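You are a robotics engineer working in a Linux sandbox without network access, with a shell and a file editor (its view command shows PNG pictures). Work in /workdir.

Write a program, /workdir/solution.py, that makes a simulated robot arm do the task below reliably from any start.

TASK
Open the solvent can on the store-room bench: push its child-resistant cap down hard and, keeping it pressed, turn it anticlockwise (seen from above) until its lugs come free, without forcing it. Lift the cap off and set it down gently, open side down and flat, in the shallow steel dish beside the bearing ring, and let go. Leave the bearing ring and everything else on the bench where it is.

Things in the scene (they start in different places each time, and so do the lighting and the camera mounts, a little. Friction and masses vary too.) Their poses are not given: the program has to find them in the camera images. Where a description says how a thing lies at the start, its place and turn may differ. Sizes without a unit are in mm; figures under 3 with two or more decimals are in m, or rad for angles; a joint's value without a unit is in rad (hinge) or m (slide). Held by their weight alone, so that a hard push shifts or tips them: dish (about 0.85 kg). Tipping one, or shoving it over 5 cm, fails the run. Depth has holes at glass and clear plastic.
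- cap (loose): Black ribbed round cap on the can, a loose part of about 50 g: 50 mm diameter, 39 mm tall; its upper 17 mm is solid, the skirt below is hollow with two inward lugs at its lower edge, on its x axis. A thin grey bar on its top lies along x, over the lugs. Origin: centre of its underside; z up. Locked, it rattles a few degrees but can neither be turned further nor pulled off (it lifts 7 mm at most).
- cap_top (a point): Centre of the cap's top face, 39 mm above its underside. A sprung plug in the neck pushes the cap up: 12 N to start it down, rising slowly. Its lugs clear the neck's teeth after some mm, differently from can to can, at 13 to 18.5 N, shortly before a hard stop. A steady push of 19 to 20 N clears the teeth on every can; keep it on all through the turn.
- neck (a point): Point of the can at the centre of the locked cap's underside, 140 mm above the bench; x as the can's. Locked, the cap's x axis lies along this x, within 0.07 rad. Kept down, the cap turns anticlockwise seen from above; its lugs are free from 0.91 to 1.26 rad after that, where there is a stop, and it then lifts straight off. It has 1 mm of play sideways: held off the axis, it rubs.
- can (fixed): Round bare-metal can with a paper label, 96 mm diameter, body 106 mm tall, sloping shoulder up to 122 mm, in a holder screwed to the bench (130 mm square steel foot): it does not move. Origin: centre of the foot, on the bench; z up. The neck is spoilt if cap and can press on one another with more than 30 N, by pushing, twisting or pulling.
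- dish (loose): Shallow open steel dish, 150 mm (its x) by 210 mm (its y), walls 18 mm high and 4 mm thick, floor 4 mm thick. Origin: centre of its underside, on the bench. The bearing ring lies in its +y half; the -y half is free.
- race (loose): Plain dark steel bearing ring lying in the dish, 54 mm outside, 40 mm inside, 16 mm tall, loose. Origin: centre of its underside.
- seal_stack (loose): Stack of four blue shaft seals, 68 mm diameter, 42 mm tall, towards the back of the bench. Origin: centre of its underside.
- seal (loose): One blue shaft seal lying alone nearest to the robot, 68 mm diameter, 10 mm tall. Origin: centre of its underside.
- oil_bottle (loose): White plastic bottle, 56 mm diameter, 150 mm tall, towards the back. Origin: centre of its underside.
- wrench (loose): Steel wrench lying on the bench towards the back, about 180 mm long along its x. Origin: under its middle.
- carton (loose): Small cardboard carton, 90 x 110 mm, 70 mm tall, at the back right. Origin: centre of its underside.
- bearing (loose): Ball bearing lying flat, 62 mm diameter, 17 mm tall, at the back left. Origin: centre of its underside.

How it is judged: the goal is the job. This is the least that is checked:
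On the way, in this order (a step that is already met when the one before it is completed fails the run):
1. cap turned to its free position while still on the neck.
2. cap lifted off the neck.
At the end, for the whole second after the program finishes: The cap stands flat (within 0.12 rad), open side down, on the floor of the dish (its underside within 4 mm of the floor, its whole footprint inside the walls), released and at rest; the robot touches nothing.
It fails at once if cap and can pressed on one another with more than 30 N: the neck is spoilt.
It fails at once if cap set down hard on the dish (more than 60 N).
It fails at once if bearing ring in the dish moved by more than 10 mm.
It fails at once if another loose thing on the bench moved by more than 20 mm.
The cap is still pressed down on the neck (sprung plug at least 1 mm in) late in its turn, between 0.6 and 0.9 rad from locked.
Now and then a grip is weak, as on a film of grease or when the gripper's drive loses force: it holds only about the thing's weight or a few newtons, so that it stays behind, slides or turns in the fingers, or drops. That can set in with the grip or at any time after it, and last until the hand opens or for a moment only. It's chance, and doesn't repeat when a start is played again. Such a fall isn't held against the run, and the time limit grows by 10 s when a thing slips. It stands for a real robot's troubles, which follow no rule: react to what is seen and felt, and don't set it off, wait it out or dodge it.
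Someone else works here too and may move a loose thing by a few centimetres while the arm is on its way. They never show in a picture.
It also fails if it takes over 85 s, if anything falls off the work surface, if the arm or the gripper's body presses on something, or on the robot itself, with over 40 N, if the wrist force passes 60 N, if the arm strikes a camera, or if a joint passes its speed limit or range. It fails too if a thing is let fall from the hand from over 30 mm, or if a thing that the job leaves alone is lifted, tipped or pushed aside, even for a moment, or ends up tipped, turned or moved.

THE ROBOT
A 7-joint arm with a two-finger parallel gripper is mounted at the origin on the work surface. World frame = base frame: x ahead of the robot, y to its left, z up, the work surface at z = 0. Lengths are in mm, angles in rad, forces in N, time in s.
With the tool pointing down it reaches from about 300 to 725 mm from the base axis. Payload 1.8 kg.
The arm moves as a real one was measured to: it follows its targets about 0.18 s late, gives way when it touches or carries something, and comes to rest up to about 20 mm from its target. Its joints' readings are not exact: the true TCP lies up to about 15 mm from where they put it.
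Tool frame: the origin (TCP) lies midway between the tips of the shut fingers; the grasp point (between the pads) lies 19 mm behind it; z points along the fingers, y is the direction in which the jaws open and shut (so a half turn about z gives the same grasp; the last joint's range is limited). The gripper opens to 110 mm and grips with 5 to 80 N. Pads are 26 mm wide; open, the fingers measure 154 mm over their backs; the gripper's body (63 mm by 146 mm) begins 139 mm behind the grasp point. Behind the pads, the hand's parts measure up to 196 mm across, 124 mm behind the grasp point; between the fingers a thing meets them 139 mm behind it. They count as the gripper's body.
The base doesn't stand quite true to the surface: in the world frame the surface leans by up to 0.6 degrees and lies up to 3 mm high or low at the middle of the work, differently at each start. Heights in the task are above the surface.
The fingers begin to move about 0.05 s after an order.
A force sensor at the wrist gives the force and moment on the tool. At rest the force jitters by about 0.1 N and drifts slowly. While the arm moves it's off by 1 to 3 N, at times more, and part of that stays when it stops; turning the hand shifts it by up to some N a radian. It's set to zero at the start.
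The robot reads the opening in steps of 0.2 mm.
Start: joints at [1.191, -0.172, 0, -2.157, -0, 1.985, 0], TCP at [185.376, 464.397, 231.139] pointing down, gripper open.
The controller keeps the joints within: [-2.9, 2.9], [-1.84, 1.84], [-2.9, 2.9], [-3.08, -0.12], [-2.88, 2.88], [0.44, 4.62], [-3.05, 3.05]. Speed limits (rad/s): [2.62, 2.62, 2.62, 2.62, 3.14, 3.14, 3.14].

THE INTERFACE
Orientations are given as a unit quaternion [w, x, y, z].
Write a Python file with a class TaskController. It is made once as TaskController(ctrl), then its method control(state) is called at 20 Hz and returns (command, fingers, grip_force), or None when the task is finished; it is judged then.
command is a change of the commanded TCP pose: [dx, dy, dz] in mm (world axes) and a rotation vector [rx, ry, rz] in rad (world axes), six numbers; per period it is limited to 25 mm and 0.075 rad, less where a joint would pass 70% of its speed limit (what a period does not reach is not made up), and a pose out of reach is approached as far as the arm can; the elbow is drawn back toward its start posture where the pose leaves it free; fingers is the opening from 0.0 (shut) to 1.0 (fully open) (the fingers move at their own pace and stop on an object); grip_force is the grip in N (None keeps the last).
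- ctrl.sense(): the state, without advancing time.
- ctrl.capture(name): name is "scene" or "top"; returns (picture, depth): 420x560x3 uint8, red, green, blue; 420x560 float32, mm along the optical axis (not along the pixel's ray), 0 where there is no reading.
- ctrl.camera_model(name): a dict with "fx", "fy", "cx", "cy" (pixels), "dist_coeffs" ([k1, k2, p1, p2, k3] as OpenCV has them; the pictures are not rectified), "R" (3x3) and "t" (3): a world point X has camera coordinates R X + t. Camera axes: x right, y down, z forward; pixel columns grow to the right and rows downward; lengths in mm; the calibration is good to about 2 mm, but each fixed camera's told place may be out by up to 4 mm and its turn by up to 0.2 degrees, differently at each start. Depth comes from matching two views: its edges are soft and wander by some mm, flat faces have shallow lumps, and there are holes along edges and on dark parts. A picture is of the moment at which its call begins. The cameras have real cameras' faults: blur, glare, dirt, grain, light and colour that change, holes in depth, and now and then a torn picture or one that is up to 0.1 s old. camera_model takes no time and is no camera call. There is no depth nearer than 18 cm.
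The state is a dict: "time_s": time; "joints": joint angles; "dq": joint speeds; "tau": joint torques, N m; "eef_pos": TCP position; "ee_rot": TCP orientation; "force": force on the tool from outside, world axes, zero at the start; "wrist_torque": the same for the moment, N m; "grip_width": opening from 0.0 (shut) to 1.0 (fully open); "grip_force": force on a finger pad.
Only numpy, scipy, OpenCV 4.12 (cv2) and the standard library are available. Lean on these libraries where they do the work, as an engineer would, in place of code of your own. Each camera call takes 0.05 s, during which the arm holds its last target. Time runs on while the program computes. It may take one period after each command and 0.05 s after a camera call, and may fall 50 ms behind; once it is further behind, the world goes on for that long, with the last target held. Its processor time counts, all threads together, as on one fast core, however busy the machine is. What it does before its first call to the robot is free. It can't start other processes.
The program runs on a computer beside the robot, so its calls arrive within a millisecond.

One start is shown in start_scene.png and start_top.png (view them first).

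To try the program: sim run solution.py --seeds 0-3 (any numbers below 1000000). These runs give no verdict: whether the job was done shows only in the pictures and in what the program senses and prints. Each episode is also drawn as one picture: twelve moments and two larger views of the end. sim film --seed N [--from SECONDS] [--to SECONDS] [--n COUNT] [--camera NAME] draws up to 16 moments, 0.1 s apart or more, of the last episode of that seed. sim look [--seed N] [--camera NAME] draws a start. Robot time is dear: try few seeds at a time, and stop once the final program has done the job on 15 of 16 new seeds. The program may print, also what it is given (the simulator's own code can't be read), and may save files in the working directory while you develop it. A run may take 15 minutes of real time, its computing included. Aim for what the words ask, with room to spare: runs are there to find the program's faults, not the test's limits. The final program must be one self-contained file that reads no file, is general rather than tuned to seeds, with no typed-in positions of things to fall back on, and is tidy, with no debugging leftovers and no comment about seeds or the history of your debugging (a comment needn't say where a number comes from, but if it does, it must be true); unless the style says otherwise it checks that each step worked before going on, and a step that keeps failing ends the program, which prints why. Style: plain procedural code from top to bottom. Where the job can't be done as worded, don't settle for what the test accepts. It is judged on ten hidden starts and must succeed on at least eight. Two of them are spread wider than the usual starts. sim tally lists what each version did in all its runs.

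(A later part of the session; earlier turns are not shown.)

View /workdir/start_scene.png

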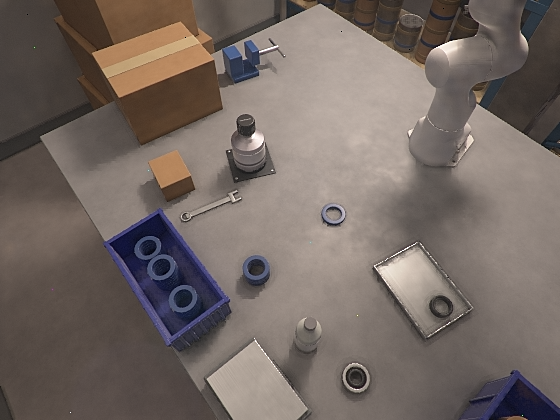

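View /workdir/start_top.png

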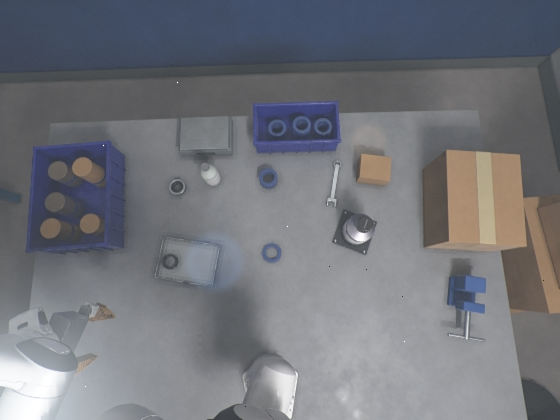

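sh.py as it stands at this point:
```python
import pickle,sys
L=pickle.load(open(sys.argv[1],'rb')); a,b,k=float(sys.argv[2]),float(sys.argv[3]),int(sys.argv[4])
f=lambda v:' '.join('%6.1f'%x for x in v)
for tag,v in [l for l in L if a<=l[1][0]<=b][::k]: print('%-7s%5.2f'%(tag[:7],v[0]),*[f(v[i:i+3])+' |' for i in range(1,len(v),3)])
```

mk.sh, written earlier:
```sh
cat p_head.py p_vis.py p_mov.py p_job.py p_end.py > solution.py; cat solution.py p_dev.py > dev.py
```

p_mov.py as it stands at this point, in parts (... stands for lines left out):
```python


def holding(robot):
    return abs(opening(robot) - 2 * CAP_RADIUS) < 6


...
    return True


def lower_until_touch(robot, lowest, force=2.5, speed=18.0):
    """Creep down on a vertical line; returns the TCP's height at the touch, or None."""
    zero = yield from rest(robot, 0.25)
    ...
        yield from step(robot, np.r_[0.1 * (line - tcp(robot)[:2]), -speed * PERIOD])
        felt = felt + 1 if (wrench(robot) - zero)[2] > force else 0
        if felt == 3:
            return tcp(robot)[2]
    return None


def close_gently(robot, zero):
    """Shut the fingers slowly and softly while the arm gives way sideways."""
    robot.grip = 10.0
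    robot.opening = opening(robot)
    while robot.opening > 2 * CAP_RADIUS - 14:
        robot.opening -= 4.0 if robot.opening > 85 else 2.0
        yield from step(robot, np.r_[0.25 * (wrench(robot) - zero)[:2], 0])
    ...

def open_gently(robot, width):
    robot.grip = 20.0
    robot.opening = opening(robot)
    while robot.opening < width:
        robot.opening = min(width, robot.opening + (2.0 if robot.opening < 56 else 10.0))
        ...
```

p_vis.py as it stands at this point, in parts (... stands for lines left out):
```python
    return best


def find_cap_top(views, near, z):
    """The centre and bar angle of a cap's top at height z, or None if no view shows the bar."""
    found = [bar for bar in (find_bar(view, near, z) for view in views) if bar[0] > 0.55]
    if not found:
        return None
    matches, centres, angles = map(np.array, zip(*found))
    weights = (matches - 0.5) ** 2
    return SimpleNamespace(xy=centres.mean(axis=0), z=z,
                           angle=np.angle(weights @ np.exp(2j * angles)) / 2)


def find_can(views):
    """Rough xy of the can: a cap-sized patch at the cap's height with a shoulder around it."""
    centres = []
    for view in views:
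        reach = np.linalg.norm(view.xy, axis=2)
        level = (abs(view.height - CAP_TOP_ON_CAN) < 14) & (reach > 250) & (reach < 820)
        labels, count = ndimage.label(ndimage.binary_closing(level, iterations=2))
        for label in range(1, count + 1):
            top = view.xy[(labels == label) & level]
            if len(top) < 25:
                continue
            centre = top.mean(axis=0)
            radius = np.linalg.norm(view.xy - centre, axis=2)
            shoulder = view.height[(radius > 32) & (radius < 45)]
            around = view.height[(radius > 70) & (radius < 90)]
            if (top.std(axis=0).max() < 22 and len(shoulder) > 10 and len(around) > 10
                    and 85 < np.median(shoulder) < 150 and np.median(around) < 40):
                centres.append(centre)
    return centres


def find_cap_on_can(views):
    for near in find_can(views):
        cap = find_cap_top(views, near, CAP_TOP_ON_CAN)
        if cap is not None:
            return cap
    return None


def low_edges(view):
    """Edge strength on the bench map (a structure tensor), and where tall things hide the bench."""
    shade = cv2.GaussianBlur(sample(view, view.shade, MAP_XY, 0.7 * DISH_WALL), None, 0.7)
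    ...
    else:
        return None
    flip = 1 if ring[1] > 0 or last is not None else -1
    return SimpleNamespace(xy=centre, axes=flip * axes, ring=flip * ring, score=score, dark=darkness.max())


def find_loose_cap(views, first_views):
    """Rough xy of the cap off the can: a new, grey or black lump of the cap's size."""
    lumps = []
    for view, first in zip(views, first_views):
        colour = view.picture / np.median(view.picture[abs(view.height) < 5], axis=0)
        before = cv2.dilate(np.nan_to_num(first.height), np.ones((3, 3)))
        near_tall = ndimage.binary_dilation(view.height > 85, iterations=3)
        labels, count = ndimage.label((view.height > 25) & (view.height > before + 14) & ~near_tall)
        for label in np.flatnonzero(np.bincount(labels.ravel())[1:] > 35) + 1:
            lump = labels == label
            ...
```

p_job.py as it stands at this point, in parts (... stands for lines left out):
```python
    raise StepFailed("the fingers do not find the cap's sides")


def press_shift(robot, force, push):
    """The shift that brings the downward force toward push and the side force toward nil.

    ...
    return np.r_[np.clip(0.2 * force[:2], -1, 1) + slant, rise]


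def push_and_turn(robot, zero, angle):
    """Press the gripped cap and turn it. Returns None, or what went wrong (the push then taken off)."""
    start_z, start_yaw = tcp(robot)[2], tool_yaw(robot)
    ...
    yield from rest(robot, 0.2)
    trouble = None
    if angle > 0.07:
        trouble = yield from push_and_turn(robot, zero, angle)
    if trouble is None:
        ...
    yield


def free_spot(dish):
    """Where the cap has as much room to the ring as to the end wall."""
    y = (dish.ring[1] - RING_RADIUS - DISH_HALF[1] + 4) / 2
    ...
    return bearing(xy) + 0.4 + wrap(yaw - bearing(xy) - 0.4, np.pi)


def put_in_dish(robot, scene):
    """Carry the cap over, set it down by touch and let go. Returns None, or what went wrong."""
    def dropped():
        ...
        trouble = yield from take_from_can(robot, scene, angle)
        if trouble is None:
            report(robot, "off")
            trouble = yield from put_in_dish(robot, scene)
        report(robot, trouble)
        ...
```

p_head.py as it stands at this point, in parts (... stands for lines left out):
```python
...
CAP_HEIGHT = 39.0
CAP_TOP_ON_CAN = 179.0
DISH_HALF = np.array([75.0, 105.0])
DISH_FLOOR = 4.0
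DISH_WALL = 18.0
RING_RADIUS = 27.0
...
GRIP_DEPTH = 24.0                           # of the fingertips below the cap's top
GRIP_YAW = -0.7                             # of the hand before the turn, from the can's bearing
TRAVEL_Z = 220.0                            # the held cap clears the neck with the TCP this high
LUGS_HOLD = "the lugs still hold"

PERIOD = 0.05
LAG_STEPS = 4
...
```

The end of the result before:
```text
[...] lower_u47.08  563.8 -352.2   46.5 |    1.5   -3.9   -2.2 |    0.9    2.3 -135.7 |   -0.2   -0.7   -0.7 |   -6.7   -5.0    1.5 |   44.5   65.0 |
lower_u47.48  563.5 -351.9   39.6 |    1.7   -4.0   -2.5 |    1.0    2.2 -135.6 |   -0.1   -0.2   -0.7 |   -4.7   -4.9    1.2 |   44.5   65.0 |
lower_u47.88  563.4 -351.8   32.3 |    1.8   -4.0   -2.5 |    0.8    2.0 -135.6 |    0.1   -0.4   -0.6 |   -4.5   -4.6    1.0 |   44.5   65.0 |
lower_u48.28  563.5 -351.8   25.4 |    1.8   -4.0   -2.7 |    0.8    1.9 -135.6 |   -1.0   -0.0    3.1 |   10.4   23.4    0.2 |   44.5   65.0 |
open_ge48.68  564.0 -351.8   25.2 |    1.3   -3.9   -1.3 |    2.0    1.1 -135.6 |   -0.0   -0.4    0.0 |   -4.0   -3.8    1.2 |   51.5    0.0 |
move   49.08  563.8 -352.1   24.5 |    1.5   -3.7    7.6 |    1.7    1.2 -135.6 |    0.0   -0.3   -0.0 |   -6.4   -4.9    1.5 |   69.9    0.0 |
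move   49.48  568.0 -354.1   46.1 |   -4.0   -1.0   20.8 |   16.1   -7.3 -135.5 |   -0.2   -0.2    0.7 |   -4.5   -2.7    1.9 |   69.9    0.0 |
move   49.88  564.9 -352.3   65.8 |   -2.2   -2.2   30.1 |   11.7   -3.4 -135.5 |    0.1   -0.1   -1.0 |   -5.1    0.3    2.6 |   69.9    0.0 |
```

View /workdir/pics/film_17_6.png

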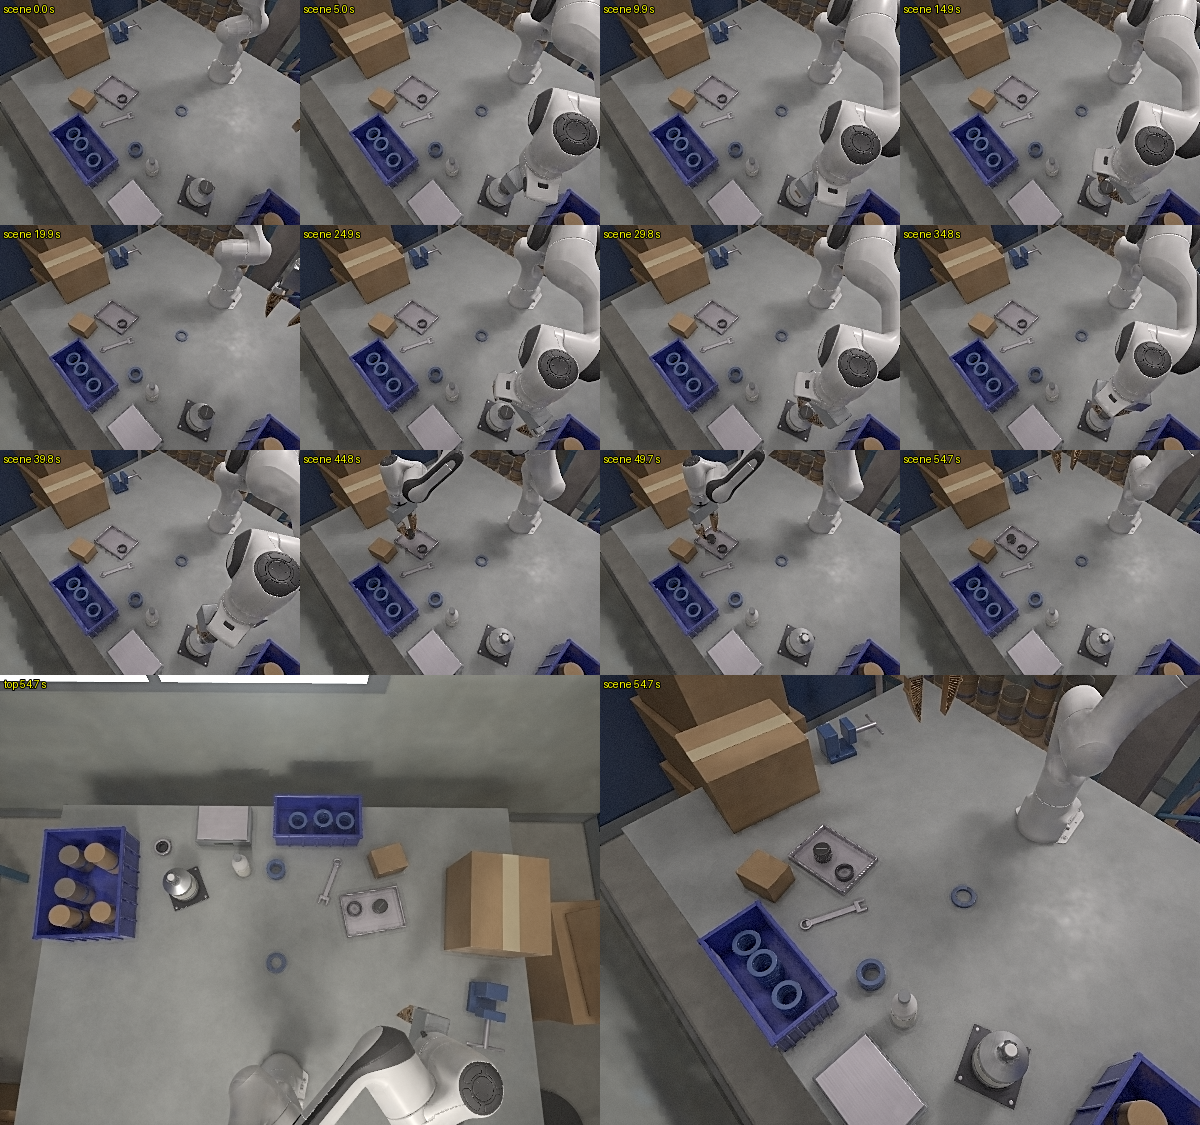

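```bash
cd /workdir; python3 - <<'E'
def sub(f,*pairs):
    s=open(f).read()
    for a,b in pairs:
        assert s.count(a)==1,(f,a); s=s.replace(a,b)
    open(f,'w').write(s)
def between(f,a,b,new):
    s=open(f).read(); i=s.index(a); j=s.index(b,i) if b else len(s); open(f,'w').write(s[:i]+new+s[j:])
sub('p_mov.py',("return abs(opening(robot) - 2 * CAP_RADIUS) < 6","return -11 < opening(robot) - 2 * CAP_RADIUS < 5"),
 ("    robot.opening = opening(robot)\n    while robot.opening < width:","    robot.opening = opening(robot)\n    while robot.opening < width:"))
between('p_vis.py','def find_cap_top','def low_edges','''def find_cap_top(views, near, z):
    """The centre and bar angle of a cap's top at height z, or None if no view shows the bar."""
    found = [bar for bar in (find_bar(view, near, z) for view in views) if bar[0] > 0.5]
    if not found:
        return None
    matches, centres, angles = map(np.array, zip(*found))
    weights = (matches - 0.45) ** 2
    return SimpleNamespace(xy=centres.mean(axis=0), z=z,
                           angle=np.angle(weights @ np.exp(2j * angles)) / 2)


def find_cap_on_can(views):
    """The cap on the can: a cap-sized patch, high up, with the can's shoulder around it."""
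    for view in views:
        reach = np.linalg.norm(view.xy, axis=2)
        high = (view.height > CAP_TOP_ON_CAN - 12) & (view.height < CAP_TOP_ON_CAN + 35)
        high &= (reach > 250) & (reach < 850)
        labels, count = ndimage.label(ndimage.binary_closing(high, iterations=2))
        for label in range(1, count + 1):
            top = (labels == label) & high
            if top.sum() < 25 or view.xy[top].std(axis=0).max() > 22:
                continue
            centre = view.xy[top].mean(axis=0)
            radius = np.linalg.norm(view.xy - centre, axis=2)
            shoulder = view.height[(radius > 32) & (radius < 45)]
            around = view.height[(radius > 70) & (radius < 100)]
            if min(len(shoulder), len(around)) < 10 or not np.median(around) < 70 < np.median(shoulder) < 155:
                continue
            z = np.percentile(view.height[top], 65)
            cap = find_cap_top(views, centre, z if z > CAP_TOP_ON_CAN + 9 else CAP_TOP_ON_CAN)
            if cap is not None:
                return cap
    return None


''')
sub('p_vis.py',(", score=score, dark=darkness.max())",")"),
 ('''"""Rough xy of the cap off the can: a new, grey or black lump of the cap's size."""''','''"""Where the cap may be, off the can: (xy, height) of new, colourless lumps of its size."""'''),
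 ("def find_loose_cap","def find_new_lumps"),("labels, count = ndimage.label((view.height > 25)","labels, _ = ndimage.label((view.height > 25)"))
open('p_vis.py','a').write('''
def clearest_yaw(views, xy):
    """The hand's yaw that keeps the open fingers furthest from whatever stands around xy."""
    standing = np.vstack([view.xy[ndimage.binary_opening(view.height > 24)] for view in views]) - xy
    distance = np.linalg.norm(standing, axis=1)
    standing = standing[(distance > 45) & (distance < 200)]

    def room(yaw):
        fingers = np.outer([-60, -40, 40, 60], heading(yaw + np.pi / 2))
        return np.linalg.norm(standing[:, None] - fingers, axis=2).min(initial=40)

    return max(bearing(xy) + np.array(sorted(np.arange(-1.5, 1.6, 0.15), key=abs)), key=room)

''')
between('p_job.py','def press_shift','def free_spot','''def press_command(robot, force, push):
    """The shift and turn that bring the downward force to push, with no side force and no tilt.

    A vertical load bends this arm outward too, so under load the target moves on a slant.
    """
    rise = np.clip(0.16 * (force[2] - push), -1.3, 2.0)
    slant = 0.4 * rise * heading(bearing(tcp(robot))) if force[2] > 2 else 0
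    return (np.r_[np.clip(0.2 * force[:2], -1, 1) + slant, rise],
            0.07 * np.cross(tool(robot).apply(UP), -UP))


def push_and_turn(robot, zero, angle):
    """Press the gripped cap and turn it. Returns None, or what went wrong with the push taken off."""
    start_z, start_yaw = tcp(robot)[2], tool_yaw(robot)
    pushed = np.zeros((2, 3))
    rate, peak, steady, jammed = 0.0, 0.0, 0, 0
    trouble = "the push and turn took too long"
    for _ in range(round(12 / PERIOD)):
        load = wrench(robot) - zero
        sunk = start_z - tcp(robot)[2]
        turned = wrap(tool_yaw(robot) - start_yaw)
        peak = max(peak, load[2])
        jammed = jammed + 1 if -load[5] > TWIST_LIMIT else 0
        if sunk > (17 if load[2] > 9 else 5) or load[2] < peak - 6 or not holding(robot):
            trouble = SLID_UNTURNED if turned < 0.03 else "the cap slid in the fingers while turning"
            break
        if jammed > 1 or np.linalg.norm(load[:3]) > PUSH + 5:
            trouble = "the cap resists"
            break
        if turned > angle - 0.04:
            return None
        steady = steady + 1 if load[2] > PUSH - (2.0 if rate else 0.8) else 0
        rate = min(rate + 0.04, 0.45, 0.04 + 1.6 * (angle - turned)) if steady > 4 else 0.0
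        shift, upright = press_command(robot, load, PUSH)
        pushed += shift, upright
        yield from step(robot, shift, upright + rate * PERIOD * UP)
    for _ in range(3):
        yield from step(robot, -pushed[0] / 3, -pushed[1] / 3 - rate * PERIOD * UP)
    yield from rest(robot, 0.5)
    return trouble


def lift_off(robot, zero, clear_z):
    """Ease off and draw the cap straight up, never pulling hard. Returns None, or what went wrong."""
    stuck = 0
    for _ in range(round(9 / PERIOD)):
        load = wrench(robot) - zero
        stuck = stuck + 1 if load[2] < 1.5 - PULL_LIMIT else 0
        if not holding(robot):
            return "the cap stayed behind"
        if tcp(robot)[2] > clear_z:
            return None
        if stuck > 20:
            break
        yield from step(robot, *press_command(robot, load, -PULL_LIMIT))
    for _ in range(15):
        yield from step(robot, *press_command(robot, wrench(robot) - zero, 0.0))
    return LUGS_HOLD


def take_from_can(robot, scene, angle):
    """Grip the cap on the neck, turn it by angle and lift it off. Returns None, or what went wrong."""
    top = np.r_[scene.can_xy, CAP_TOP_ON_CAN] + scene.arm_offset
    attitude = pointing_down(bearing(scene.can_xy) + GRIP_YAW)
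    yield from open_gently(robot, FULL_OPENING)
    if np.linalg.norm(tcp(robot)[:2] - top[:2]) > 20:
        yield from move(robot, top + 45 * UP, attitude, tolerance=8)
    yield from move(robot, top - GRIP_DEPTH * UP, attitude, speed=60, tolerance=2)
    zero = yield from rest(robot, 0.3)
    if not (yield from close_gently(robot, zero)):
        return "the fingers missed the cap"
    robot.grip = GRIP
    yield from rest(robot, 0.2)
    if angle > 0.07:
        trouble = yield from push_and_turn(robot, zero, angle)
        if trouble:
            return trouble
    return (yield from lift_off(robot, zero, top[2] + 10))


def take_loose(robot, scene, cap, yaw):
    """Pick up the freed cap where it stands. Returns None, or what went wrong.

    The grip is shallow, so that the fingertips stay above the dish's walls and the ring.
    """
    top = as_arm_reads(scene, np.r_[cap.xy, cap.z])
    attitude = pointing_down(yaw)
    robot.opening = 0.0
    yield from move(robot, np.r_[top[:2], TRAVEL_Z + 30], attitude, tolerance=12)
    yield from move(robot, top + 24 * UP, attitude, speed=140)
    touch = yield from lower_until_touch(robot, top[2] - 18)
    if touch is None:
        return "the cap is not where it was seen"
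    top[2] = touch
    yield from move(robot, top + 16 * UP, attitude, tolerance=12)
    robot.opening = 2 * CAP_RADIUS + 34
    yield from rest(robot, 0.3)
    yield from move(robot, top - 17 * UP, attitude, speed=35, tolerance=2.5)
    zero = yield from rest(robot, 0.2)
    if not (yield from close_gently(robot, zero)):
        return "the fingers missed the cap"
    robot.grip = GRIP / 2
    yield from rest(robot, 0.2)
    return (yield from lift_off(robot, zero, top[2] + 8))


''')
between('p_job.py','def free_spot',None,'''def as_arm_reads(scene, point):
    """A seen point in the arm's own reading. The error felt at the can counts for less far from it."""
    share = np.interp(np.linalg.norm(point[:2] - scene.can_xy), (0, 500), (1.0, 0.75))
    return point + scene.arm_offset * [share, share, 1]


def free_spot(dish):
    """Where in the free half the cap has as much room to the ring as to the end wall."""
    y = (dish.ring[1] - RING_RADIUS - DISH_INSIDE[1]) / 2
    return dish.xy + min(y, -40.0) * dish.axes[1]


def stands_in_dish(cap, dish):
    inside = (abs(dish.axes @ (cap.xy - dish.xy)) < DISH_INSIDE - CAP_RADIUS - 3).all()
    beside_ring = np.linalg.norm(dish.axes @ (cap.xy - dish.xy) - dish.ring) > CAP_RADIUS + RING_RADIUS
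    return inside and beside_ring and abs(cap.z - DISH_FLOOR - CAP_HEIGHT) < 9


def put_in_dish(robot, scene):
    """Carry the cap over, set it down by touch and let go. Returns None, or what went wrong."""
    def dropped():
        return not holding(robot)

    def above_spot(z):
        return as_arm_reads(scene, np.r_[free_spot(scene.dish), z])

    seated = DISH_FLOOR + CAP_HEIGHT - GRIP_DEPTH
    easy_yaw = bearing(scene.dish.xy) + 0.4
    attitude = pointing_down(easy_yaw + wrap(bearing(scene.dish.axes[1]) - easy_yaw, np.pi))
    route = ((np.r_[tcp(robot)[:2], above_spot(TRAVEL_Z)[2]], tool(robot)),
             (above_spot(TRAVEL_Z), attitude),
             (above_spot(seated + 65), attitude))
    for goal, goal_attitude in route:
        if not (yield from move(robot, goal, goal_attitude, speed=160, tolerance=10, stop=dropped)):
            return DROPPED

    # Someone may have moved the dish meanwhile.
    for _ in range(3):
        dish = find_dish(look(robot), scene.can_xy, scene.dish)
        yield from step(robot)
        if dish is not None:
            moved = np.linalg.norm(free_spot(dish) - free_spot(scene.dish))
            if moved < 12:
                break
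            report(robot, f"the dish is {moved:.0f} mm from where it was")
            scene.dish = dish
            yield from move(robot, above_spot(seated + 65), attitude)

    if not (yield from move(robot, above_spot(seated + 38), attitude, speed=40, stop=dropped)):
        return DROPPED
    touch = yield from lower_until_touch(robot, above_spot(seated - 28)[2], stop=dropped)
    if dropped():
        return DROPPED
    if touch is None:
        raise StepFailed("the cap does not meet the dish's floor")
    yield from step(robot, 3 * UP)
    yield from open_gently(robot, 2 * CAP_RADIUS + 20)
    return None


def stand_back(robot):
    """Let go, rise, and swing aside so that both cameras see where the hand was."""
    here, yaw = tcp(robot), tool_yaw(robot)
    if robot.opening == 0.0 and opening(robot) > 5:
        yield from open_gently(robot, 2 * CAP_RADIUS + 30)
    yield from move(robot, here + 40 * UP, pointing_down(yaw), speed=80, tolerance=15)
    if tcp(robot)[2] < TRAVEL_Z:
        yield from move(robot, np.r_[here[:2], TRAVEL_Z + 25], pointing_down(yaw), tolerance=20)
    swing = 0.65 if bearing(here) > -0.1 else -0.65
    yield from move(robot, np.r_[380 * heading(bearing(here) + swing), 300], pointing_down(yaw + swing),
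                    tolerance=20)


def find_cap_again(robot, scene):
    """Find the cap, wherever it stands, and the dish anew. Returns the cap and the views."""
    for attempt in range(4):
        if attempt == 2:
            swing = -np.sign(bearing(tcp(robot)))
            yield from move(robot, np.r_[400, 0, 320], pointing_down(0), tolerance=30)
            yield from move(robot, np.r_[380 * heading(swing), 320], pointing_down(swing), tolerance=20)
        views = look(robot, shots=5)
        scene.dish = find_dish(views, scene.can_xy, scene.dish) or scene.dish
        lumps = find_new_lumps(views, scene.first_views)
        cap = None
        for xy, z in lumps:
            cap = cap or find_cap_top(views, xy, z)
        cap = cap or find_cap_on_can(views)
        yield from rest(robot, PERIOD if cap else 0.5)
        if cap:
            return cap, views
    raise StepFailed("the cap does not show its top: it seems to have fallen over" if lumps
                     else "cannot see the cap any more")


def job(robot):
    scene = yield from survey(robot)
    top = yield from feel_cap(robot, scene.can_xy)
    scene.arm_offset = top - np.r_[scene.can_xy, CAP_TOP_ON_CAN]

    angle = FREE_TURN
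    loose_cap = None
    for _ in range(6):
        if loose_cap is None:
            trouble = yield from take_from_can(robot, scene, angle)
        else:
            trouble = yield from take_loose(robot, scene, *loose_cap)
        if trouble is None:
            report(robot, "the cap is lifted")
            trouble = yield from put_in_dish(robot, scene)
        report(robot, trouble or "the cap is set down")
        if trouble == SLID_UNTURNED:
            continue

        yield from stand_back(robot)
        cap, views = yield from find_cap_again(robot, scene)
        if stands_in_dish(cap, scene.dish):
            x, y = scene.dish.axes @ (cap.xy - scene.dish.xy)
            report(robot, f"done: the cap stands at ({x:.0f}, {y:.0f}) in the dish, its top {cap.z:.0f} mm high")
            return
        if cap.z == CAP_TOP_ON_CAN:
            loose_cap = None
            angle = wrap(scene.locked_angle + FREE_TURN - cap.angle, np.pi)
            if trouble == LUGS_HOLD:
                angle = max(angle, 0.12)
            report(robot, f"the cap is on the neck with {angle:.2f} rad to go")
        else:
            loose_cap = cap, clearest_yaw(views, cap.xy)
            report(robot, f"the cap stands loose at {np.round(cap.xy)}, its top {cap.z:.0f} mm high")
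    raise StepFailed(f"six tries failed, the last because {trouble or 'the cap is not well in the dish'}")

''')
sub('p_mov.py',("lowest, force=2.5, speed=18.0)","lowest, force=2.5, speed=18.0, stop=None)"),
("""            return tcp(robot)[2]
""","""            return tcp(robot)[2]
        if stop is not None and stop():
            break
"""))
sub('p_head.py',('''LUGS_HOLD = "the lugs still hold"
''','''
SLID_UNTURNED = "the cap slid in the fingers before turning"
LUGS_HOLD = "the lugs still hold"
DROPPED = "the cap fell from the fingers"
'''),("DISH_FLOOR =","DISH_INSIDE = DISH_HALF - 4\nDISH_FLOOR ="))
E
cat > p_fault.py <<'E'

_D=TaskController
PLAN={47016:('put_in_dish',2.2,60,.4),24741:('put_in_dish',3.3,60,.4),2254:('push_and_turn',4.3,52,.3),44603:('put_in_dish',1.3,60,.4),90727:('lift_off',2.3,54,.7)}
class TaskController(_D):
    t0=None
    def control(s,st):
        out=_D.control(s,st); key=int(abs(s.c.camera_model('top')['t'][0])*1000)
        if out is None or key not in PLAN: return out
        name,delay,w,dur=PLAN[key]; g=s.steps
        while g is not None and s.t0 is None:
            if g.gi_code.co_name==name: s.t0=st['time_s']
            g=g.gi_yieldfrom
        if s.t0 and 0<=st['time_s']-s.t0-delay<dur: return (out[0],0.0,5.0) if name=='push_and_turn' else (out[0],w/110,out[2])
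        return out
E
sh mk.sh; cat dev.py p_fault.py > fault.py; sim run fault.py --seeds 0-4
```

```text
seed 0: stopped at 39.75 s: the program stopped with an error, or used up its computing time (39.75 s, 2.15 s of it while the program computed)
  peaks (forces smoothed over 0.04 s; joint_speed as a share of its limit): {'wrist_N': 21.18, 'joint_speed': 0.43}
  printed:
    Traceback (most recent call last):
      File "/workdir/fault.py", line 728, in control
        out=_D.control(s,st); key=int(abs(s.c.camera_model('top')['t'][0])*1000)
      File "/workdir/fault.py", line 719, in control
        _pk.dump((s.c.shots,{n:s.c.camera_model(n) for n in('top','scene')}),open(f'data/i{key}.pkl','wb'))
        ~~~~~~~~^^^^^^^^^^^^^^^^^^^^^^^^^^^^^^^^^^^^^^^^^^^^^^^^^^^^^^^^^^^^^^^^^^^^^^^^^^^^^^^^^^^^^^^^^^^
    OSError: [Errno 27] File too large
     25.0 s  the cap is lifted
     27.4 s  the cap fell from the fingers
    Giving up: the cap does not show its top: it seems to have fallen over.
    log 47016
seed 1: ran (44.09 s, 0.94 s of it while the program computed)
  peaks (forces smoothed over 0.04 s; joint_speed as a share of its limit): {'wrist_N': 25.96, 'joint_speed': 0.43}
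  printed:
     25.3 s  the cap is lifted
     28.7 s  the cap fell from the fingers
     32.2 s  the cap stands loose at [487. 382.], its top 33 mm high
    Giving up: the arm does not reach [491. 375.   9.].
    log 24741
seed 2: ran (53.52 s, 1.37 s of it while the program computed)
  peaks (forces smoothed over 0.04 s; joint_speed as a share of its limit): {'wrist_N': 21.03, 'joint_speed': 0.43}
  printed:
     20.8 s  the cap slid in the fingers while turning
     25.1 s  the cap is on the neck with 0.60 rad to go
     38.2 s  the cap is lifted
     47.8 s  the cap is set down
     52.2 s  done: the cap stands at (3, -22) in the dish, its top 43 mm high
    log 2254
seed 3: ran (55.5 s, 1.35 s of it while the program computed)
  peaks (forces smoothed over 0.04 s; joint_speed as a share of its limit): {'wrist_N': 20.91, 'joint_speed': 0.43}
  printed:
     25.7 s  the cap is lifted
     27.2 s  the cap fell from the fingers
     30.7 s  the cap stands loose at [416. -65.], its top 45 mm high
     41.8 s  the cap is lifted
     50.0 s  the cap is set down
     54.2 s  done: the cap stands at (-10, -41) in the dish, its top 42 mm high
    log 44603
seed 4: stopped at 37.19 s: the program stopped with an error, or used up its computing time (37.19 s, 1.59 s of it while the program computed)
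  peaks (forces smoothed over 0.04 s; joint_speed as a share of its limit): {'wrist_N': 20.92, 'joint_speed': 0.42}
  printed:
    Traceback (most recent call last):
      File "/workdir/fault.py", line 728, in control
        out=_D.control(s,st); key=int(abs(s.c.camera_model('top')['t'][0])*1000)
      File "/workdir/fault.py", line 719, in control
        _pk.dump((s.c.shots,{n:s.c.camera_model(n) for n in('top','scene')}),open(f'data/i{key}.pkl','wb'))
        ~~~~~~~~^^^^^^^^^^^^^^^^^^^^^^^^^^^^^^^^^^^^^^^^^^^^^^^^^^^^^^^^^^^^^^^^^^^^^^^^^^^^^^^^^^^^^^^^^^^
    OSError: [Errno 27] File too large
     25.4 s  the cap stayed behind
    Giving up: cannot see the cap any more.
    log 90727
seed 0 drawn, picture: /workdir/pics/film_22_0.png
seed 1 drawn, picture: /workdir/pics/film_22_1.png
seed 2 drawn, picture: /workdir/pics/film_22_2.png
seed 3 drawn, picture: /workdir/pics/film_22_3.png
seed 4 drawn, picture: /workdir/pics/film_22_4.png
5 run
```

View /workdir/pics/film_22_0.png

View /workdir/pics/film_22_1.png

View /workdir/pics/film_22_4.png

```bash
cd /workdir; python3 sh.py data/l90727.pkl 21 26 4; echo; python3 sh.py data/l2254.pkl 16 22 4; echo; python3 sh.py data/l24741.pkl 35 45 8
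```

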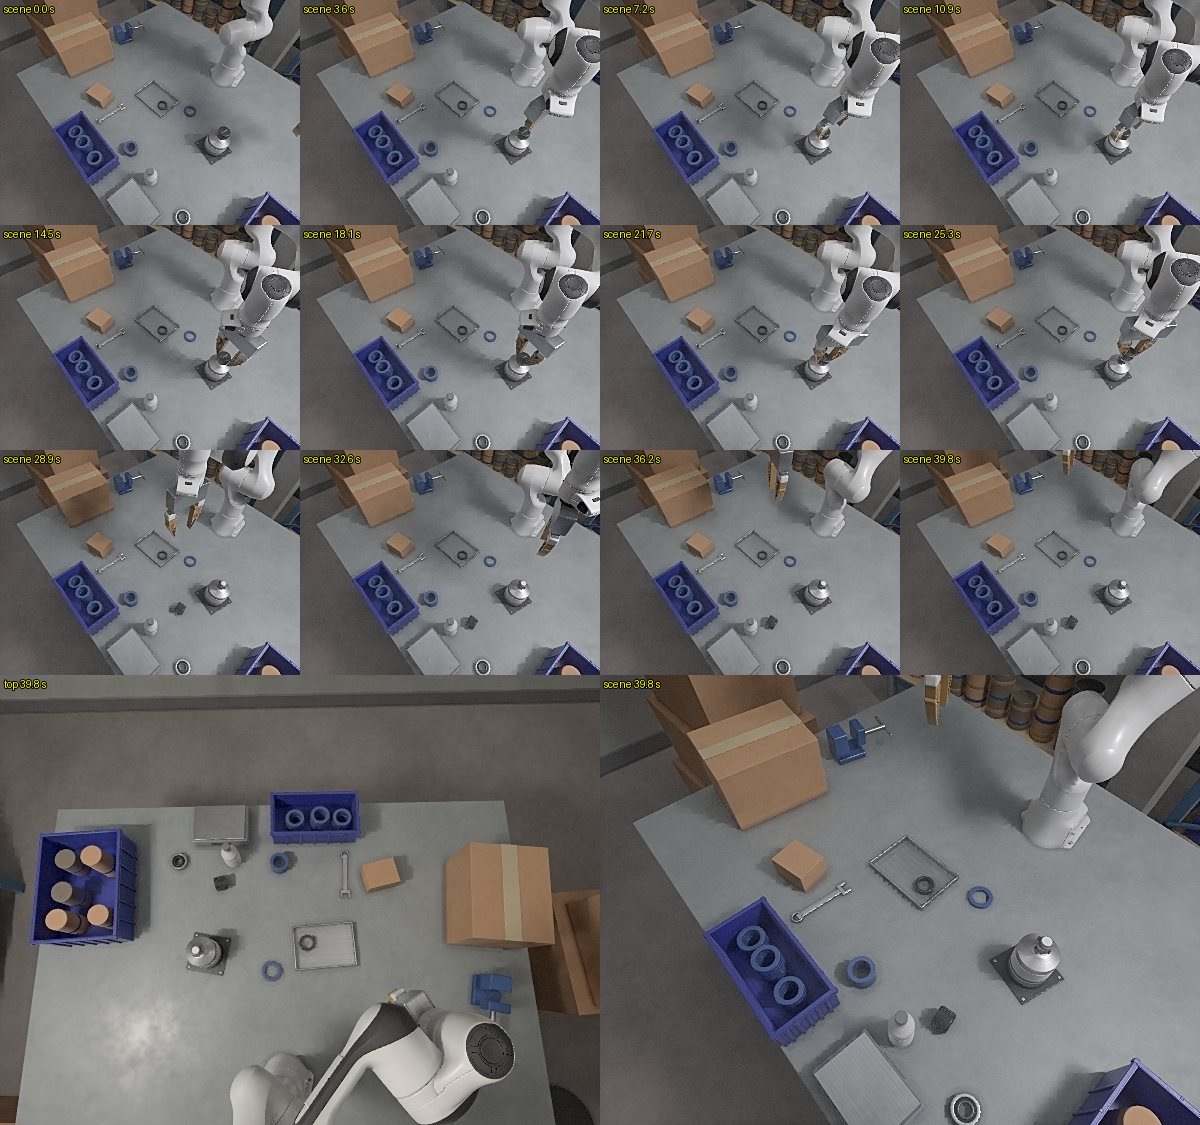

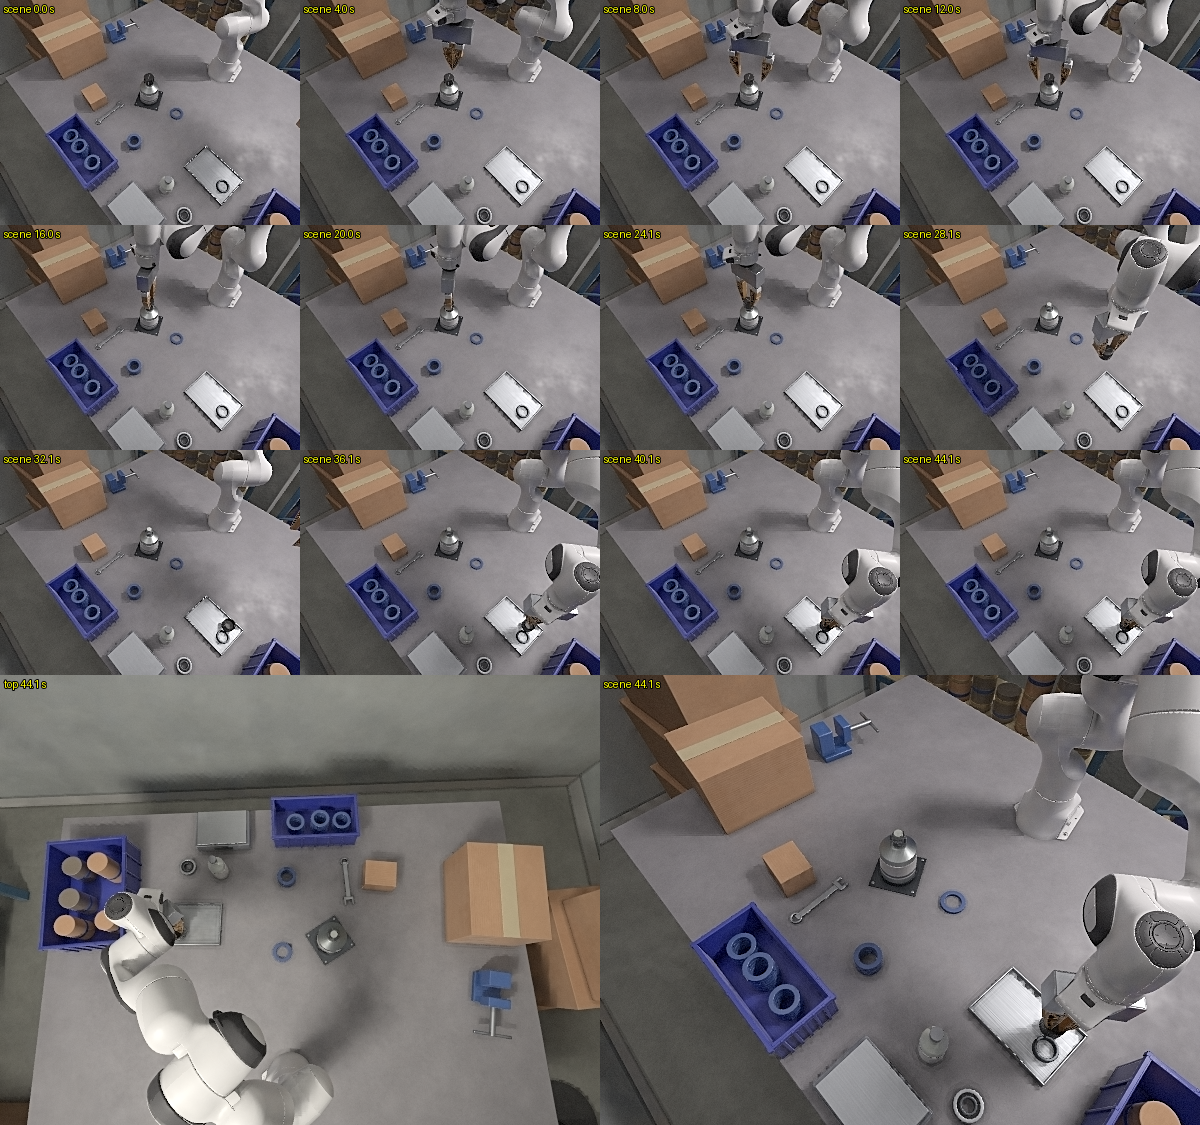

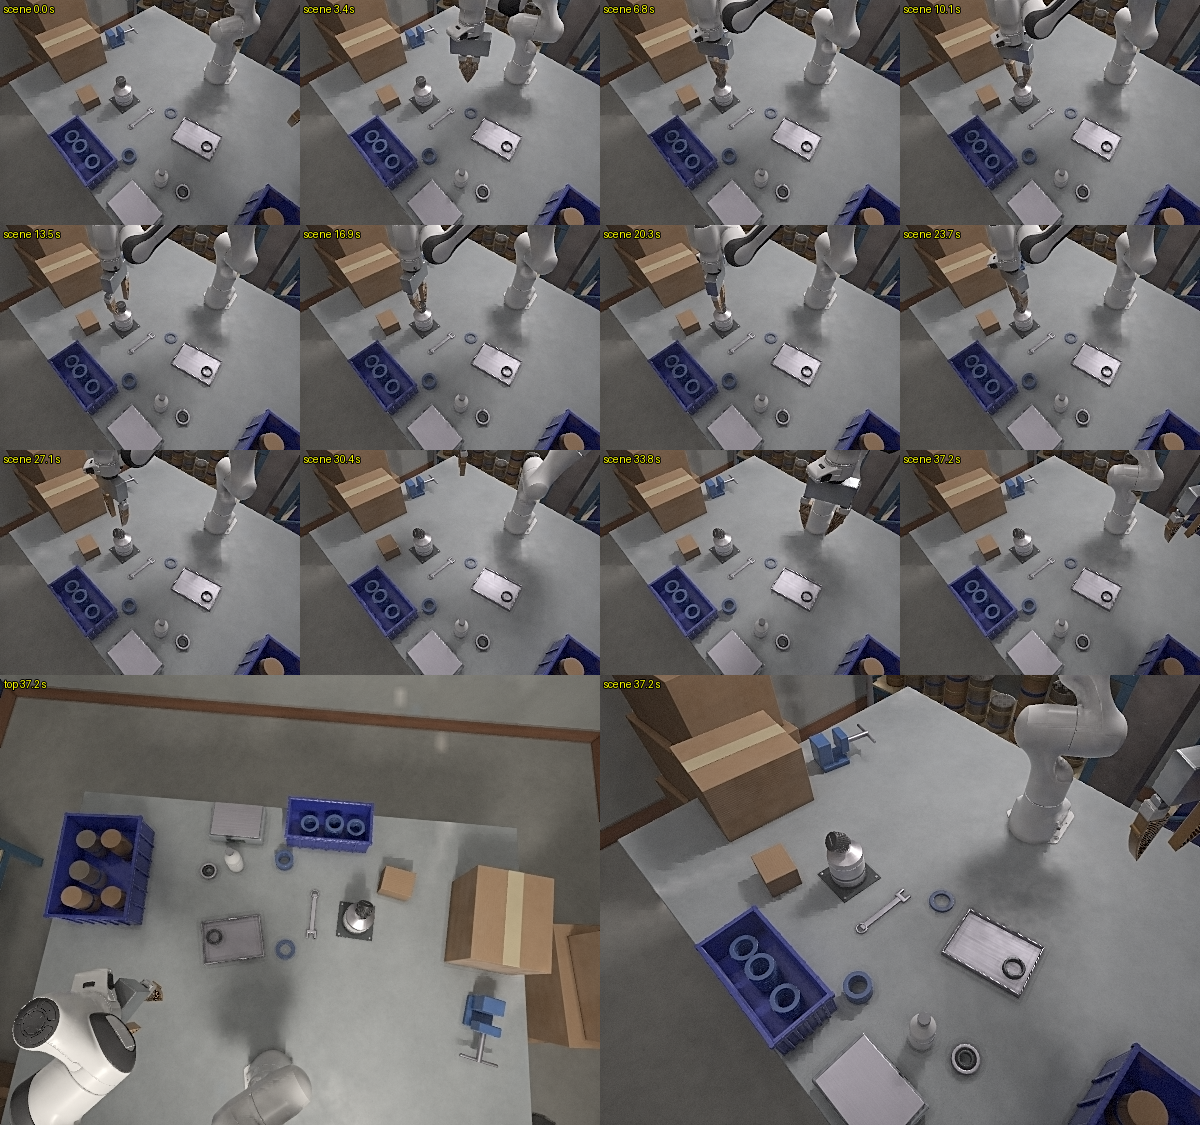

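```text
push_an21.00  530.9 -255.2  154.1 |  -12.4    1.3  -36.0 |   -3.6  -16.2  -57.8 |   -0.4    0.3   20.4 |   10.2   27.3   -5.8 |   46.3   65.0 |
push_an21.20  530.8 -255.3  154.1 |  -12.8    1.3  -35.6 |   -3.8  -16.7  -48.8 |   -0.2    0.5   20.4 |   12.8   25.8   -4.7 |   46.3   65.0 |
push_an21.40  530.8 -255.3  154.1 |  -13.1    1.5  -35.2 |   -3.9  -17.0  -39.8 |   -0.4    0.4   20.4 |   15.6   32.8   -4.2 |   46.3   65.0 |
push_an21.60  530.7 -255.5  154.1 |  -13.6    1.9  -34.8 |   -4.2  -17.6  -30.8 |   -1.2    0.2   21.0 |   14.7   47.4   -7.7 |   46.3   65.0 |
push_an21.80  530.6 -255.8  154.2 |  -14.3    2.3  -34.4 |   -4.3  -17.7  -22.0 |   -1.1    0.7   21.0 |   15.4   47.8   -4.8 |   46.3   65.0 |
push_an22.00  530.5 -256.1  154.2 |  -15.1    2.8  -33.8 |   -4.1  -17.5  -14.7 |   -0.4    1.0   21.0 |   21.8   42.7   -4.6 |   46.3   65.0 |
lift_of22.20  530.4 -256.1  154.2 |  -15.5    3.3  -33.1 |   -4.1  -17.4   -9.8 |   -0.4    1.0   20.8 |   26.0   41.9   -3.7 |   46.3   65.0 |
lift_of22.40  530.4 -256.2  154.3 |  -12.9    2.6  -25.3 |   -4.2  -17.4   -7.2 |    0.5    0.7   17.9 |   15.6    4.3   -4.1 |   46.3   65.0 |
lift_of22.60  530.3 -256.3  156.1 |   -9.5    1.7  -19.0 |   -6.1  -16.6   -6.5 |    0.9    0.5   14.7 |    8.2  -12.3   -1.5 |   46.3   65.0 |
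lift_of22.80  530.2 -256.4  160.9 |   -6.2    0.7  -15.8 |  -10.8  -14.7   -6.2 |    0.5    0.7   12.0 |   10.6  -23.3   -3.1 |   46.3   65.0 |
lift_of23.00  529.8 -256.6  162.1 |   -2.3   -0.2   -9.1 |  -17.7  -11.2   -5.9 |    1.1    0.6    6.7 |    3.5  -31.8   -1.6 |   46.3   65.0 |
lift_of23.20  529.8 -256.8  162.3 |    1.0   -1.1   -1.4 |  -25.9   -5.7   -5.8 |    0.5    0.6    3.5 |    0.5  -16.8   -1.0 |   46.3   65.0 |
lift_of23.40  529.7 -257.0  162.5 |    2.2   -1.2    4.4 |  -30.9    1.5   -5.7 |    0.0    0.2    0.3 |    0.3   -8.1   -0.5 |   46.3   65.0 |
lift_of23.60  529.8 -257.4  162.7 |    2.0   -0.9    8.5 |  -30.2    5.4   -5.7 |   -0.0    0.2   -0.7 |   -3.6   -5.9    0.1 |   46.3   65.0 |
lift_of23.80  530.8 -258.0  163.9 |    0.7   -0.2   11.4 |  -26.6    7.0   -5.7 |   -0.1    0.1   -0.1 |   -3.8   -2.9    0.7 |   46.3   65.0 |
lift_of24.00  531.6 -258.5  165.7 |   -0.5    0.3   13.7 |  -22.9    7.8   -5.7 |   -0.8    0.7   -0.8 |    9.6   21.4    0.9 |   46.3   65.0 |
lift_of24.20  531.6 -258.6  169.4 |   -1.3    0.8   14.0 |  -19.0    7.6   -5.7 |   -0.8    0.9   -1.2 |   13.2   28.8    1.0 |   46.3   65.0 |
lift_of24.40  532.3 -259.1  174.7 |   -2.6    1.6   12.4 |  -12.1    5.0   -5.7 |   -0.1    0.4   -0.9 |   -2.4    1.6   -0.8 |   46.3   65.0 |
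lift_of24.60  533.4 -260.0  180.1 |   -4.0    2.6   11.0 |   -3.8    1.3   -5.7 |   -0.1    0.8   -0.4 |   -0.8    2.1   -0.8 |   51.0    0.0 |
lift_of24.80  533.7 -260.3  184.7 |   -4.4    3.2   10.8 |    1.4   -1.0   -5.7 |    0.1    0.3    0.1 |   -1.4    1.9   -0.5 |   54.0    0.0 |
lift_of25.00  532.5 -259.7  188.6 |   -3.5    2.6   11.4 |    2.0   -1.0   -5.8 |   -0.4    0.2    0.3 |   -1.2    2.9   -1.2 |   54.0    0.0 |
lift_of25.20  530.9 -259.3  192.3 |   -2.1    2.0   12.2 |    1.5   -0.8   -5.8 |    0.2    0.5   -0.1 |    0.4    3.2    0.5 |   54.0    0.0 |
open_ge25.40  530.0 -259.2  196.5 |   -1.4    2.0   11.2 |    1.0   -0.5   -5.8 |   -0.1    0.4   -0.2 |   -1.3    3.2   -0.1 |   11.0    0.0 |
open_ge25.60  529.9 -259.3  199.7 |   -1.4    2.1    7.9 |    1.7   -0.7   -5.8 |   -0.1    0.4    0.2 |   -0.8    1.6   -0.2 |   34.6    0.0 |
open_ge25.80  529.8 -259.4  200.0 |   -1.3    2.2    7.7 |    1.7   -0.6   -5.8 |   -0.0    0.4   -0.1 |   -0.0    2.0    0.4 |   43.1    0.0 |
open_ge26.00  529.7 -259.4  200.0 |   -1.2    2.3    7.7 |    1.7   -0.5   -5.8 |   -0.2    0.4    0.1 |   -0.5    2.6   -1.4 |   51.0    0.0 |

push_an16.00  537.8  149.9  159.1 |   -5.9   -4.2   -1.1 |  -13.0   -5.0  -43.5 |   -0.3   -0.2    2.0 |   -7.1   -6.0   -0.1 |   46.3   65.0 |
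push_an16.20  537.6  149.8  159.1 |   -7.0   -4.4   -6.2 |  -12.7   -4.8  -43.5 |    0.1    0.0    4.7 |   -0.2  -13.3    0.3 |   46.3   65.0 |
push_an16.40  537.6  149.9  159.0 |   -8.7   -4.9  -11.3 |   -6.3   -2.7  -43.5 |    0.3   -0.1    7.0 |   -2.0   -4.8    1.9 |   46.3   65.0 |
push_an16.60  537.6  150.0  158.9 |  -10.2   -5.4  -16.4 |    2.6    0.1  -43.5 |   -0.0   -0.3   10.0 |   -6.2    6.2    2.4 |   46.3   65.0 |
push_an16.80  537.5  150.0  158.8 |  -11.9   -5.9  -21.5 |    9.4    2.3  -43.5 |    0.1   -0.2   12.1 |   -2.7   -2.4    3.4 |   46.3   65.0 |
push_an17.00  537.4  150.0  157.2 |  -13.3   -6.5  -24.7 |   13.9    3.7  -43.5 |    0.6   -0.3   13.0 |    2.0   -6.0    4.4 |   46.3   65.0 |
push_an17.20  537.4  150.1  155.3 |  -14.4   -6.7  -26.9 |   16.1    4.3  -43.5 |    0.4    0.1   14.3 |    5.5  -11.9    3.5 |   46.3   65.0 |
push_an17.40  537.4  150.1  154.3 |  -14.9   -6.7  -29.3 |   17.3    4.7  -43.5 |    0.8    0.2   15.2 |    5.4  -22.4    7.2 |   46.3   65.0 |
push_an17.60  537.3  150.1  153.6 |  -15.0   -6.7  -31.7 |   17.9    4.9  -43.5 |    1.6    0.0   15.5 |    7.5  -42.0    3.7 |   46.3   65.0 |
push_an17.80  537.3  150.1  153.4 |  -14.9   -6.8  -34.0 |   18.0    5.0  -43.5 |    1.1   -0.0   16.6 |    7.8  -24.9    4.4 |   46.3   65.0 |
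push_an18.00  537.3  150.1  153.4 |  -14.7   -6.8  -36.1 |   17.9    5.0  -43.5 |    1.1    0.1   17.4 |    9.1  -26.7    3.1 |   46.3   65.0 |
push_an18.20  537.2  150.1  153.3 |  -14.3   -6.7  -37.5 |   17.8    5.0  -43.5 |    0.7    0.0   18.7 |    6.2  -19.0    4.0 |   46.3   65.0 |
push_an18.40  537.2  150.1  153.3 |  -13.6   -6.5  -38.0 |   17.7    5.0  -43.5 |    0.8    0.1   19.6 |    2.5  -12.5    3.9 |   46.3   65.0 |
push_an18.60  537.2  150.1  153.3 |  -12.9   -6.3  -38.1 |   17.7    5.0  -43.5 |    0.7    0.0   20.2 |    0.8   -8.6    5.0 |   46.3   65.0 |
push_an18.80  537.3  150.1  153.2 |  -12.2   -6.4  -37.8 |   17.7    4.8  -43.4 |   -0.1   -0.8   21.3 |  -22.6   22.9    4.5 |   46.3   65.0 |
push_an19.00  537.2  150.2  153.2 |  -11.8   -6.7  -37.2 |   16.8   -0.0  -41.6 |   -0.2   -0.6   20.3 |  -19.6   15.2   -2.7 |   46.3   65.0 |
push_an19.20  536.9  150.2  153.2 |  -11.5   -7.1  -36.8 |   12.9   -3.8  -35.2 |   -0.7   -0.9   20.8 |  -18.0   20.0   -6.0 |   46.3   65.0 |
push_an19.40  536.8  150.0  153.2 |  -11.4   -7.3  -36.4 |   10.3   -7.3  -26.6 |   -0.4   -0.5   20.3 |  -14.7   23.6   -4.9 |   46.3   65.0 |
push_an19.60  536.8  149.7  153.2 |  -11.3   -7.3  -36.3 |    9.7  -10.3  -17.7 |   -0.4   -0.8   20.3 |  -15.1   25.5   -5.0 |   46.3   65.0 |
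push_an19.80  536.7  149.7  153.2 |  -11.3   -7.5  -36.1 |    9.9  -12.3   -8.7 |   -0.4   -0.5   20.8 |  -12.0   26.6   -3.7 |   46.3   65.0 |
push_an20.00  536.6  149.5  153.2 |  -11.5   -7.5  -35.9 |   10.0  -14.0    0.3 |   -0.8   -1.1   20.7 |  -20.3   31.4   -6.2 |   46.3   65.0 |
push_an20.20  534.6  148.9  147.4 |   -7.2   -5.8  -14.6 |    0.1  -17.7    9.3 |    2.9    1.7    9.7 |   36.7  -89.7   -4.9 |   48.5    5.0 |
rest   20.40  533.5  148.7  143.1 |   -1.3   -2.8   20.2 |   -6.0  -25.4   12.5 |    1.2   -0.4   -9.0 |    3.7  -45.5   -4.9 |   48.8    5.0 |
rest   20.60  533.5  148.7  143.1 |   -1.4   -2.8   20.2 |   -4.5  -29.7   12.5 |    1.7   -0.3   -9.6 |   15.1  -60.8   -2.8 |   46.8   65.0 |
open_ge20.80  533.5  148.7  143.1 |   -1.4   -2.8   20.2 |   -4.5  -29.7   12.5 |    1.7   -0.4   -9.5 |   18.0  -60.8   -1.6 |   46.8   65.0 |
open_ge21.00  534.1  148.9  145.2 |   -1.9   -3.1   18.1 |   -1.2  -28.8   12.5 |    0.2   -0.1   -0.3 |    6.8   -3.0   -1.0 |   51.8    0.0 |
rest   21.20  534.9  149.4  154.6 |   -2.7   -3.5    8.7 |    9.4  -25.9   12.5 |   -0.7    0.0    0.4 |    5.7    1.6    0.4 |   70.9    0.0 |
move   21.40  534.8  149.3  157.0 |   -2.8   -3.6   10.1 |   11.5  -25.3   12.5 |   -0.1   -0.2   -0.4 |    5.5    0.3   -0.7 |   79.9    0.0 |
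move   21.60  533.5  148.8  159.5 |   -2.3   -3.5   26.3 |    7.1  -26.9   12.5 |   -0.6   -0.3   -0.8 |    5.1    3.3   -0.6 |   79.9    0.0 |
move   21.80  533.7  147.3  175.7 |   -2.3   -1.8   16.0 |    5.8  -28.1   12.2 |   -0.1   -0.5   -0.1 |    6.7    0.9   -0.7 |   79.9    0.0 |
move   22.00  534.6  145.7  186.3 |   -3.4    0.4   10.2 |   11.0  -24.7   11.6 |    0.1   -0.5    0.5 |    4.4    0.9    1.0 |   79.9    0.0 |

move   35.04  495.9  378.7  171.6 |   -1.0   -6.1  -41.0 |   -9.2   -4.6   65.2 |    0.0   -0.9   -0.8 |    3.2   -5.2    0.0 |    0.5    0.0 |
move   35.44  490.6  374.2   85.8 |    1.8   -3.6  -17.7 |   -4.8   -4.0   65.6 |    0.3    0.8    0.1 |    0.2   -2.0    0.3 |    0.5    0.0 |
rest   35.84  489.1  373.3   59.7 |    4.6   -1.6    4.2 |   -1.6   -2.6   65.7 |   -0.1    0.2    0.2 |    1.7   -3.3   -0.5 |    0.5    0.0 |
lower_u36.24  489.9  373.8   59.9 |    3.8   -2.0    0.4 |    0.9   -1.6   65.8 |   -0.3   -0.1    0.3 |   -0.8   -0.1    1.1 |    0.5    0.0 |
lower_u36.64  490.1  373.8   57.8 |    3.2   -2.1   -4.7 |    3.1   -1.0   65.8 |   -0.3   -0.2    0.4 |    0.5    0.3    0.2 |    0.5    0.0 |
lower_u37.04  489.7  373.6   49.7 |    3.4   -1.8   -3.9 |    3.0   -1.7   65.8 |   -0.3   -0.4    0.3 |    0.2    1.5    0.2 |    0.5    0.0 |
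lower_u37.44  489.7  373.7   42.7 |    3.3   -1.7   -4.0 |    3.3   -2.0   65.9 |   -0.2    0.0    0.4 |    0.5   -0.4    0.5 |    0.5    0.0 |
lower_u37.84  489.8  373.7   35.5 |    3.2   -1.7   -4.0 |    3.6   -2.3   65.9 |   -0.1   -0.3    0.6 |   -0.5    0.5   -1.6 |    0.5    0.0 |
lower_u38.24  489.7  374.1   28.8 |    3.1   -2.2   -4.6 |    4.2   -2.1   65.9 |    0.2   -0.1    0.2 |    2.2    2.6    0.5 |    0.5    0.1 |
move   38.64  490.2  374.3   25.8 |    2.8   -2.3   -3.0 |    5.7   -1.4   65.9 |   -1.0   -0.5    4.0 |  -11.3   29.6    0.0 |    0.5    2.0 |
move   39.04  491.0  374.5   27.4 |    2.6   -2.1    9.9 |    7.9   -0.0   65.9 |   -0.0    0.3    0.3 |   -0.8   -0.1    0.2 |    0.5    0.0 |
rest   39.44  493.3  375.7   31.6 |    0.1   -3.4    8.5 |   13.2    3.8   65.8 |   -0.3   -0.1    0.6 |   -8.2    2.1    0.2 |   16.2   18.2 |
move   39.84  493.8  375.7   33.9 |   -1.2   -3.6   -0.9 |   14.1    4.1   65.8 |   -0.4   -0.1    2.6 |  -10.1   12.4   -2.1 |   19.2   18.3 |
move   40.24  493.6  375.6   33.4 |   -3.7   -4.5  -21.0 |   13.4    3.6   66.1 |   -0.4   -0.3   10.2 |  -10.5   18.9   -4.0 |   19.2   20.1 |
move   40.64  493.5  375.5   33.2 |   -5.8   -5.1  -25.5 |   13.1    3.4   66.5 |   -0.5   -0.4   13.4 |   -7.5   19.5   -5.6 |   19.2   20.9 |
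move   41.04  493.5  375.5   33.1 |   -7.9   -5.8  -29.7 |   13.0    3.3   66.6 |   -0.7   -0.4   16.1 |   -7.4   21.8   -5.4 |   19.2   21.5 |
move   41.44  493.4  375.4   32.9 |  -10.0   -6.3  -34.0 |   10.3    1.2   66.7 |   -0.4   -0.6   18.4 |  -11.9   18.3   -5.7 |   19.2   22.0 |
move   41.84  493.3  375.3   32.8 |  -12.0   -6.8  -38.2 |    6.5    0.7   66.6 |   -0.4   -0.9   20.4 |  -22.6   16.2   -4.8 |   19.2   22.5 |
move   42.24  493.2  375.3   32.6 |  -13.9   -7.3  -42.5 |    5.0    1.9   66.5 |   -0.5   -1.1   22.7 |  -28.4   14.5   -4.5 |   19.2   23.1 |
move   42.64  493.1  375.3   32.5 |  -15.8   -7.9  -46.8 |    4.4    2.2   66.5 |   -0.3   -1.4   24.9 |  -37.0   13.4   -2.9 |   19.2   23.7 |
```

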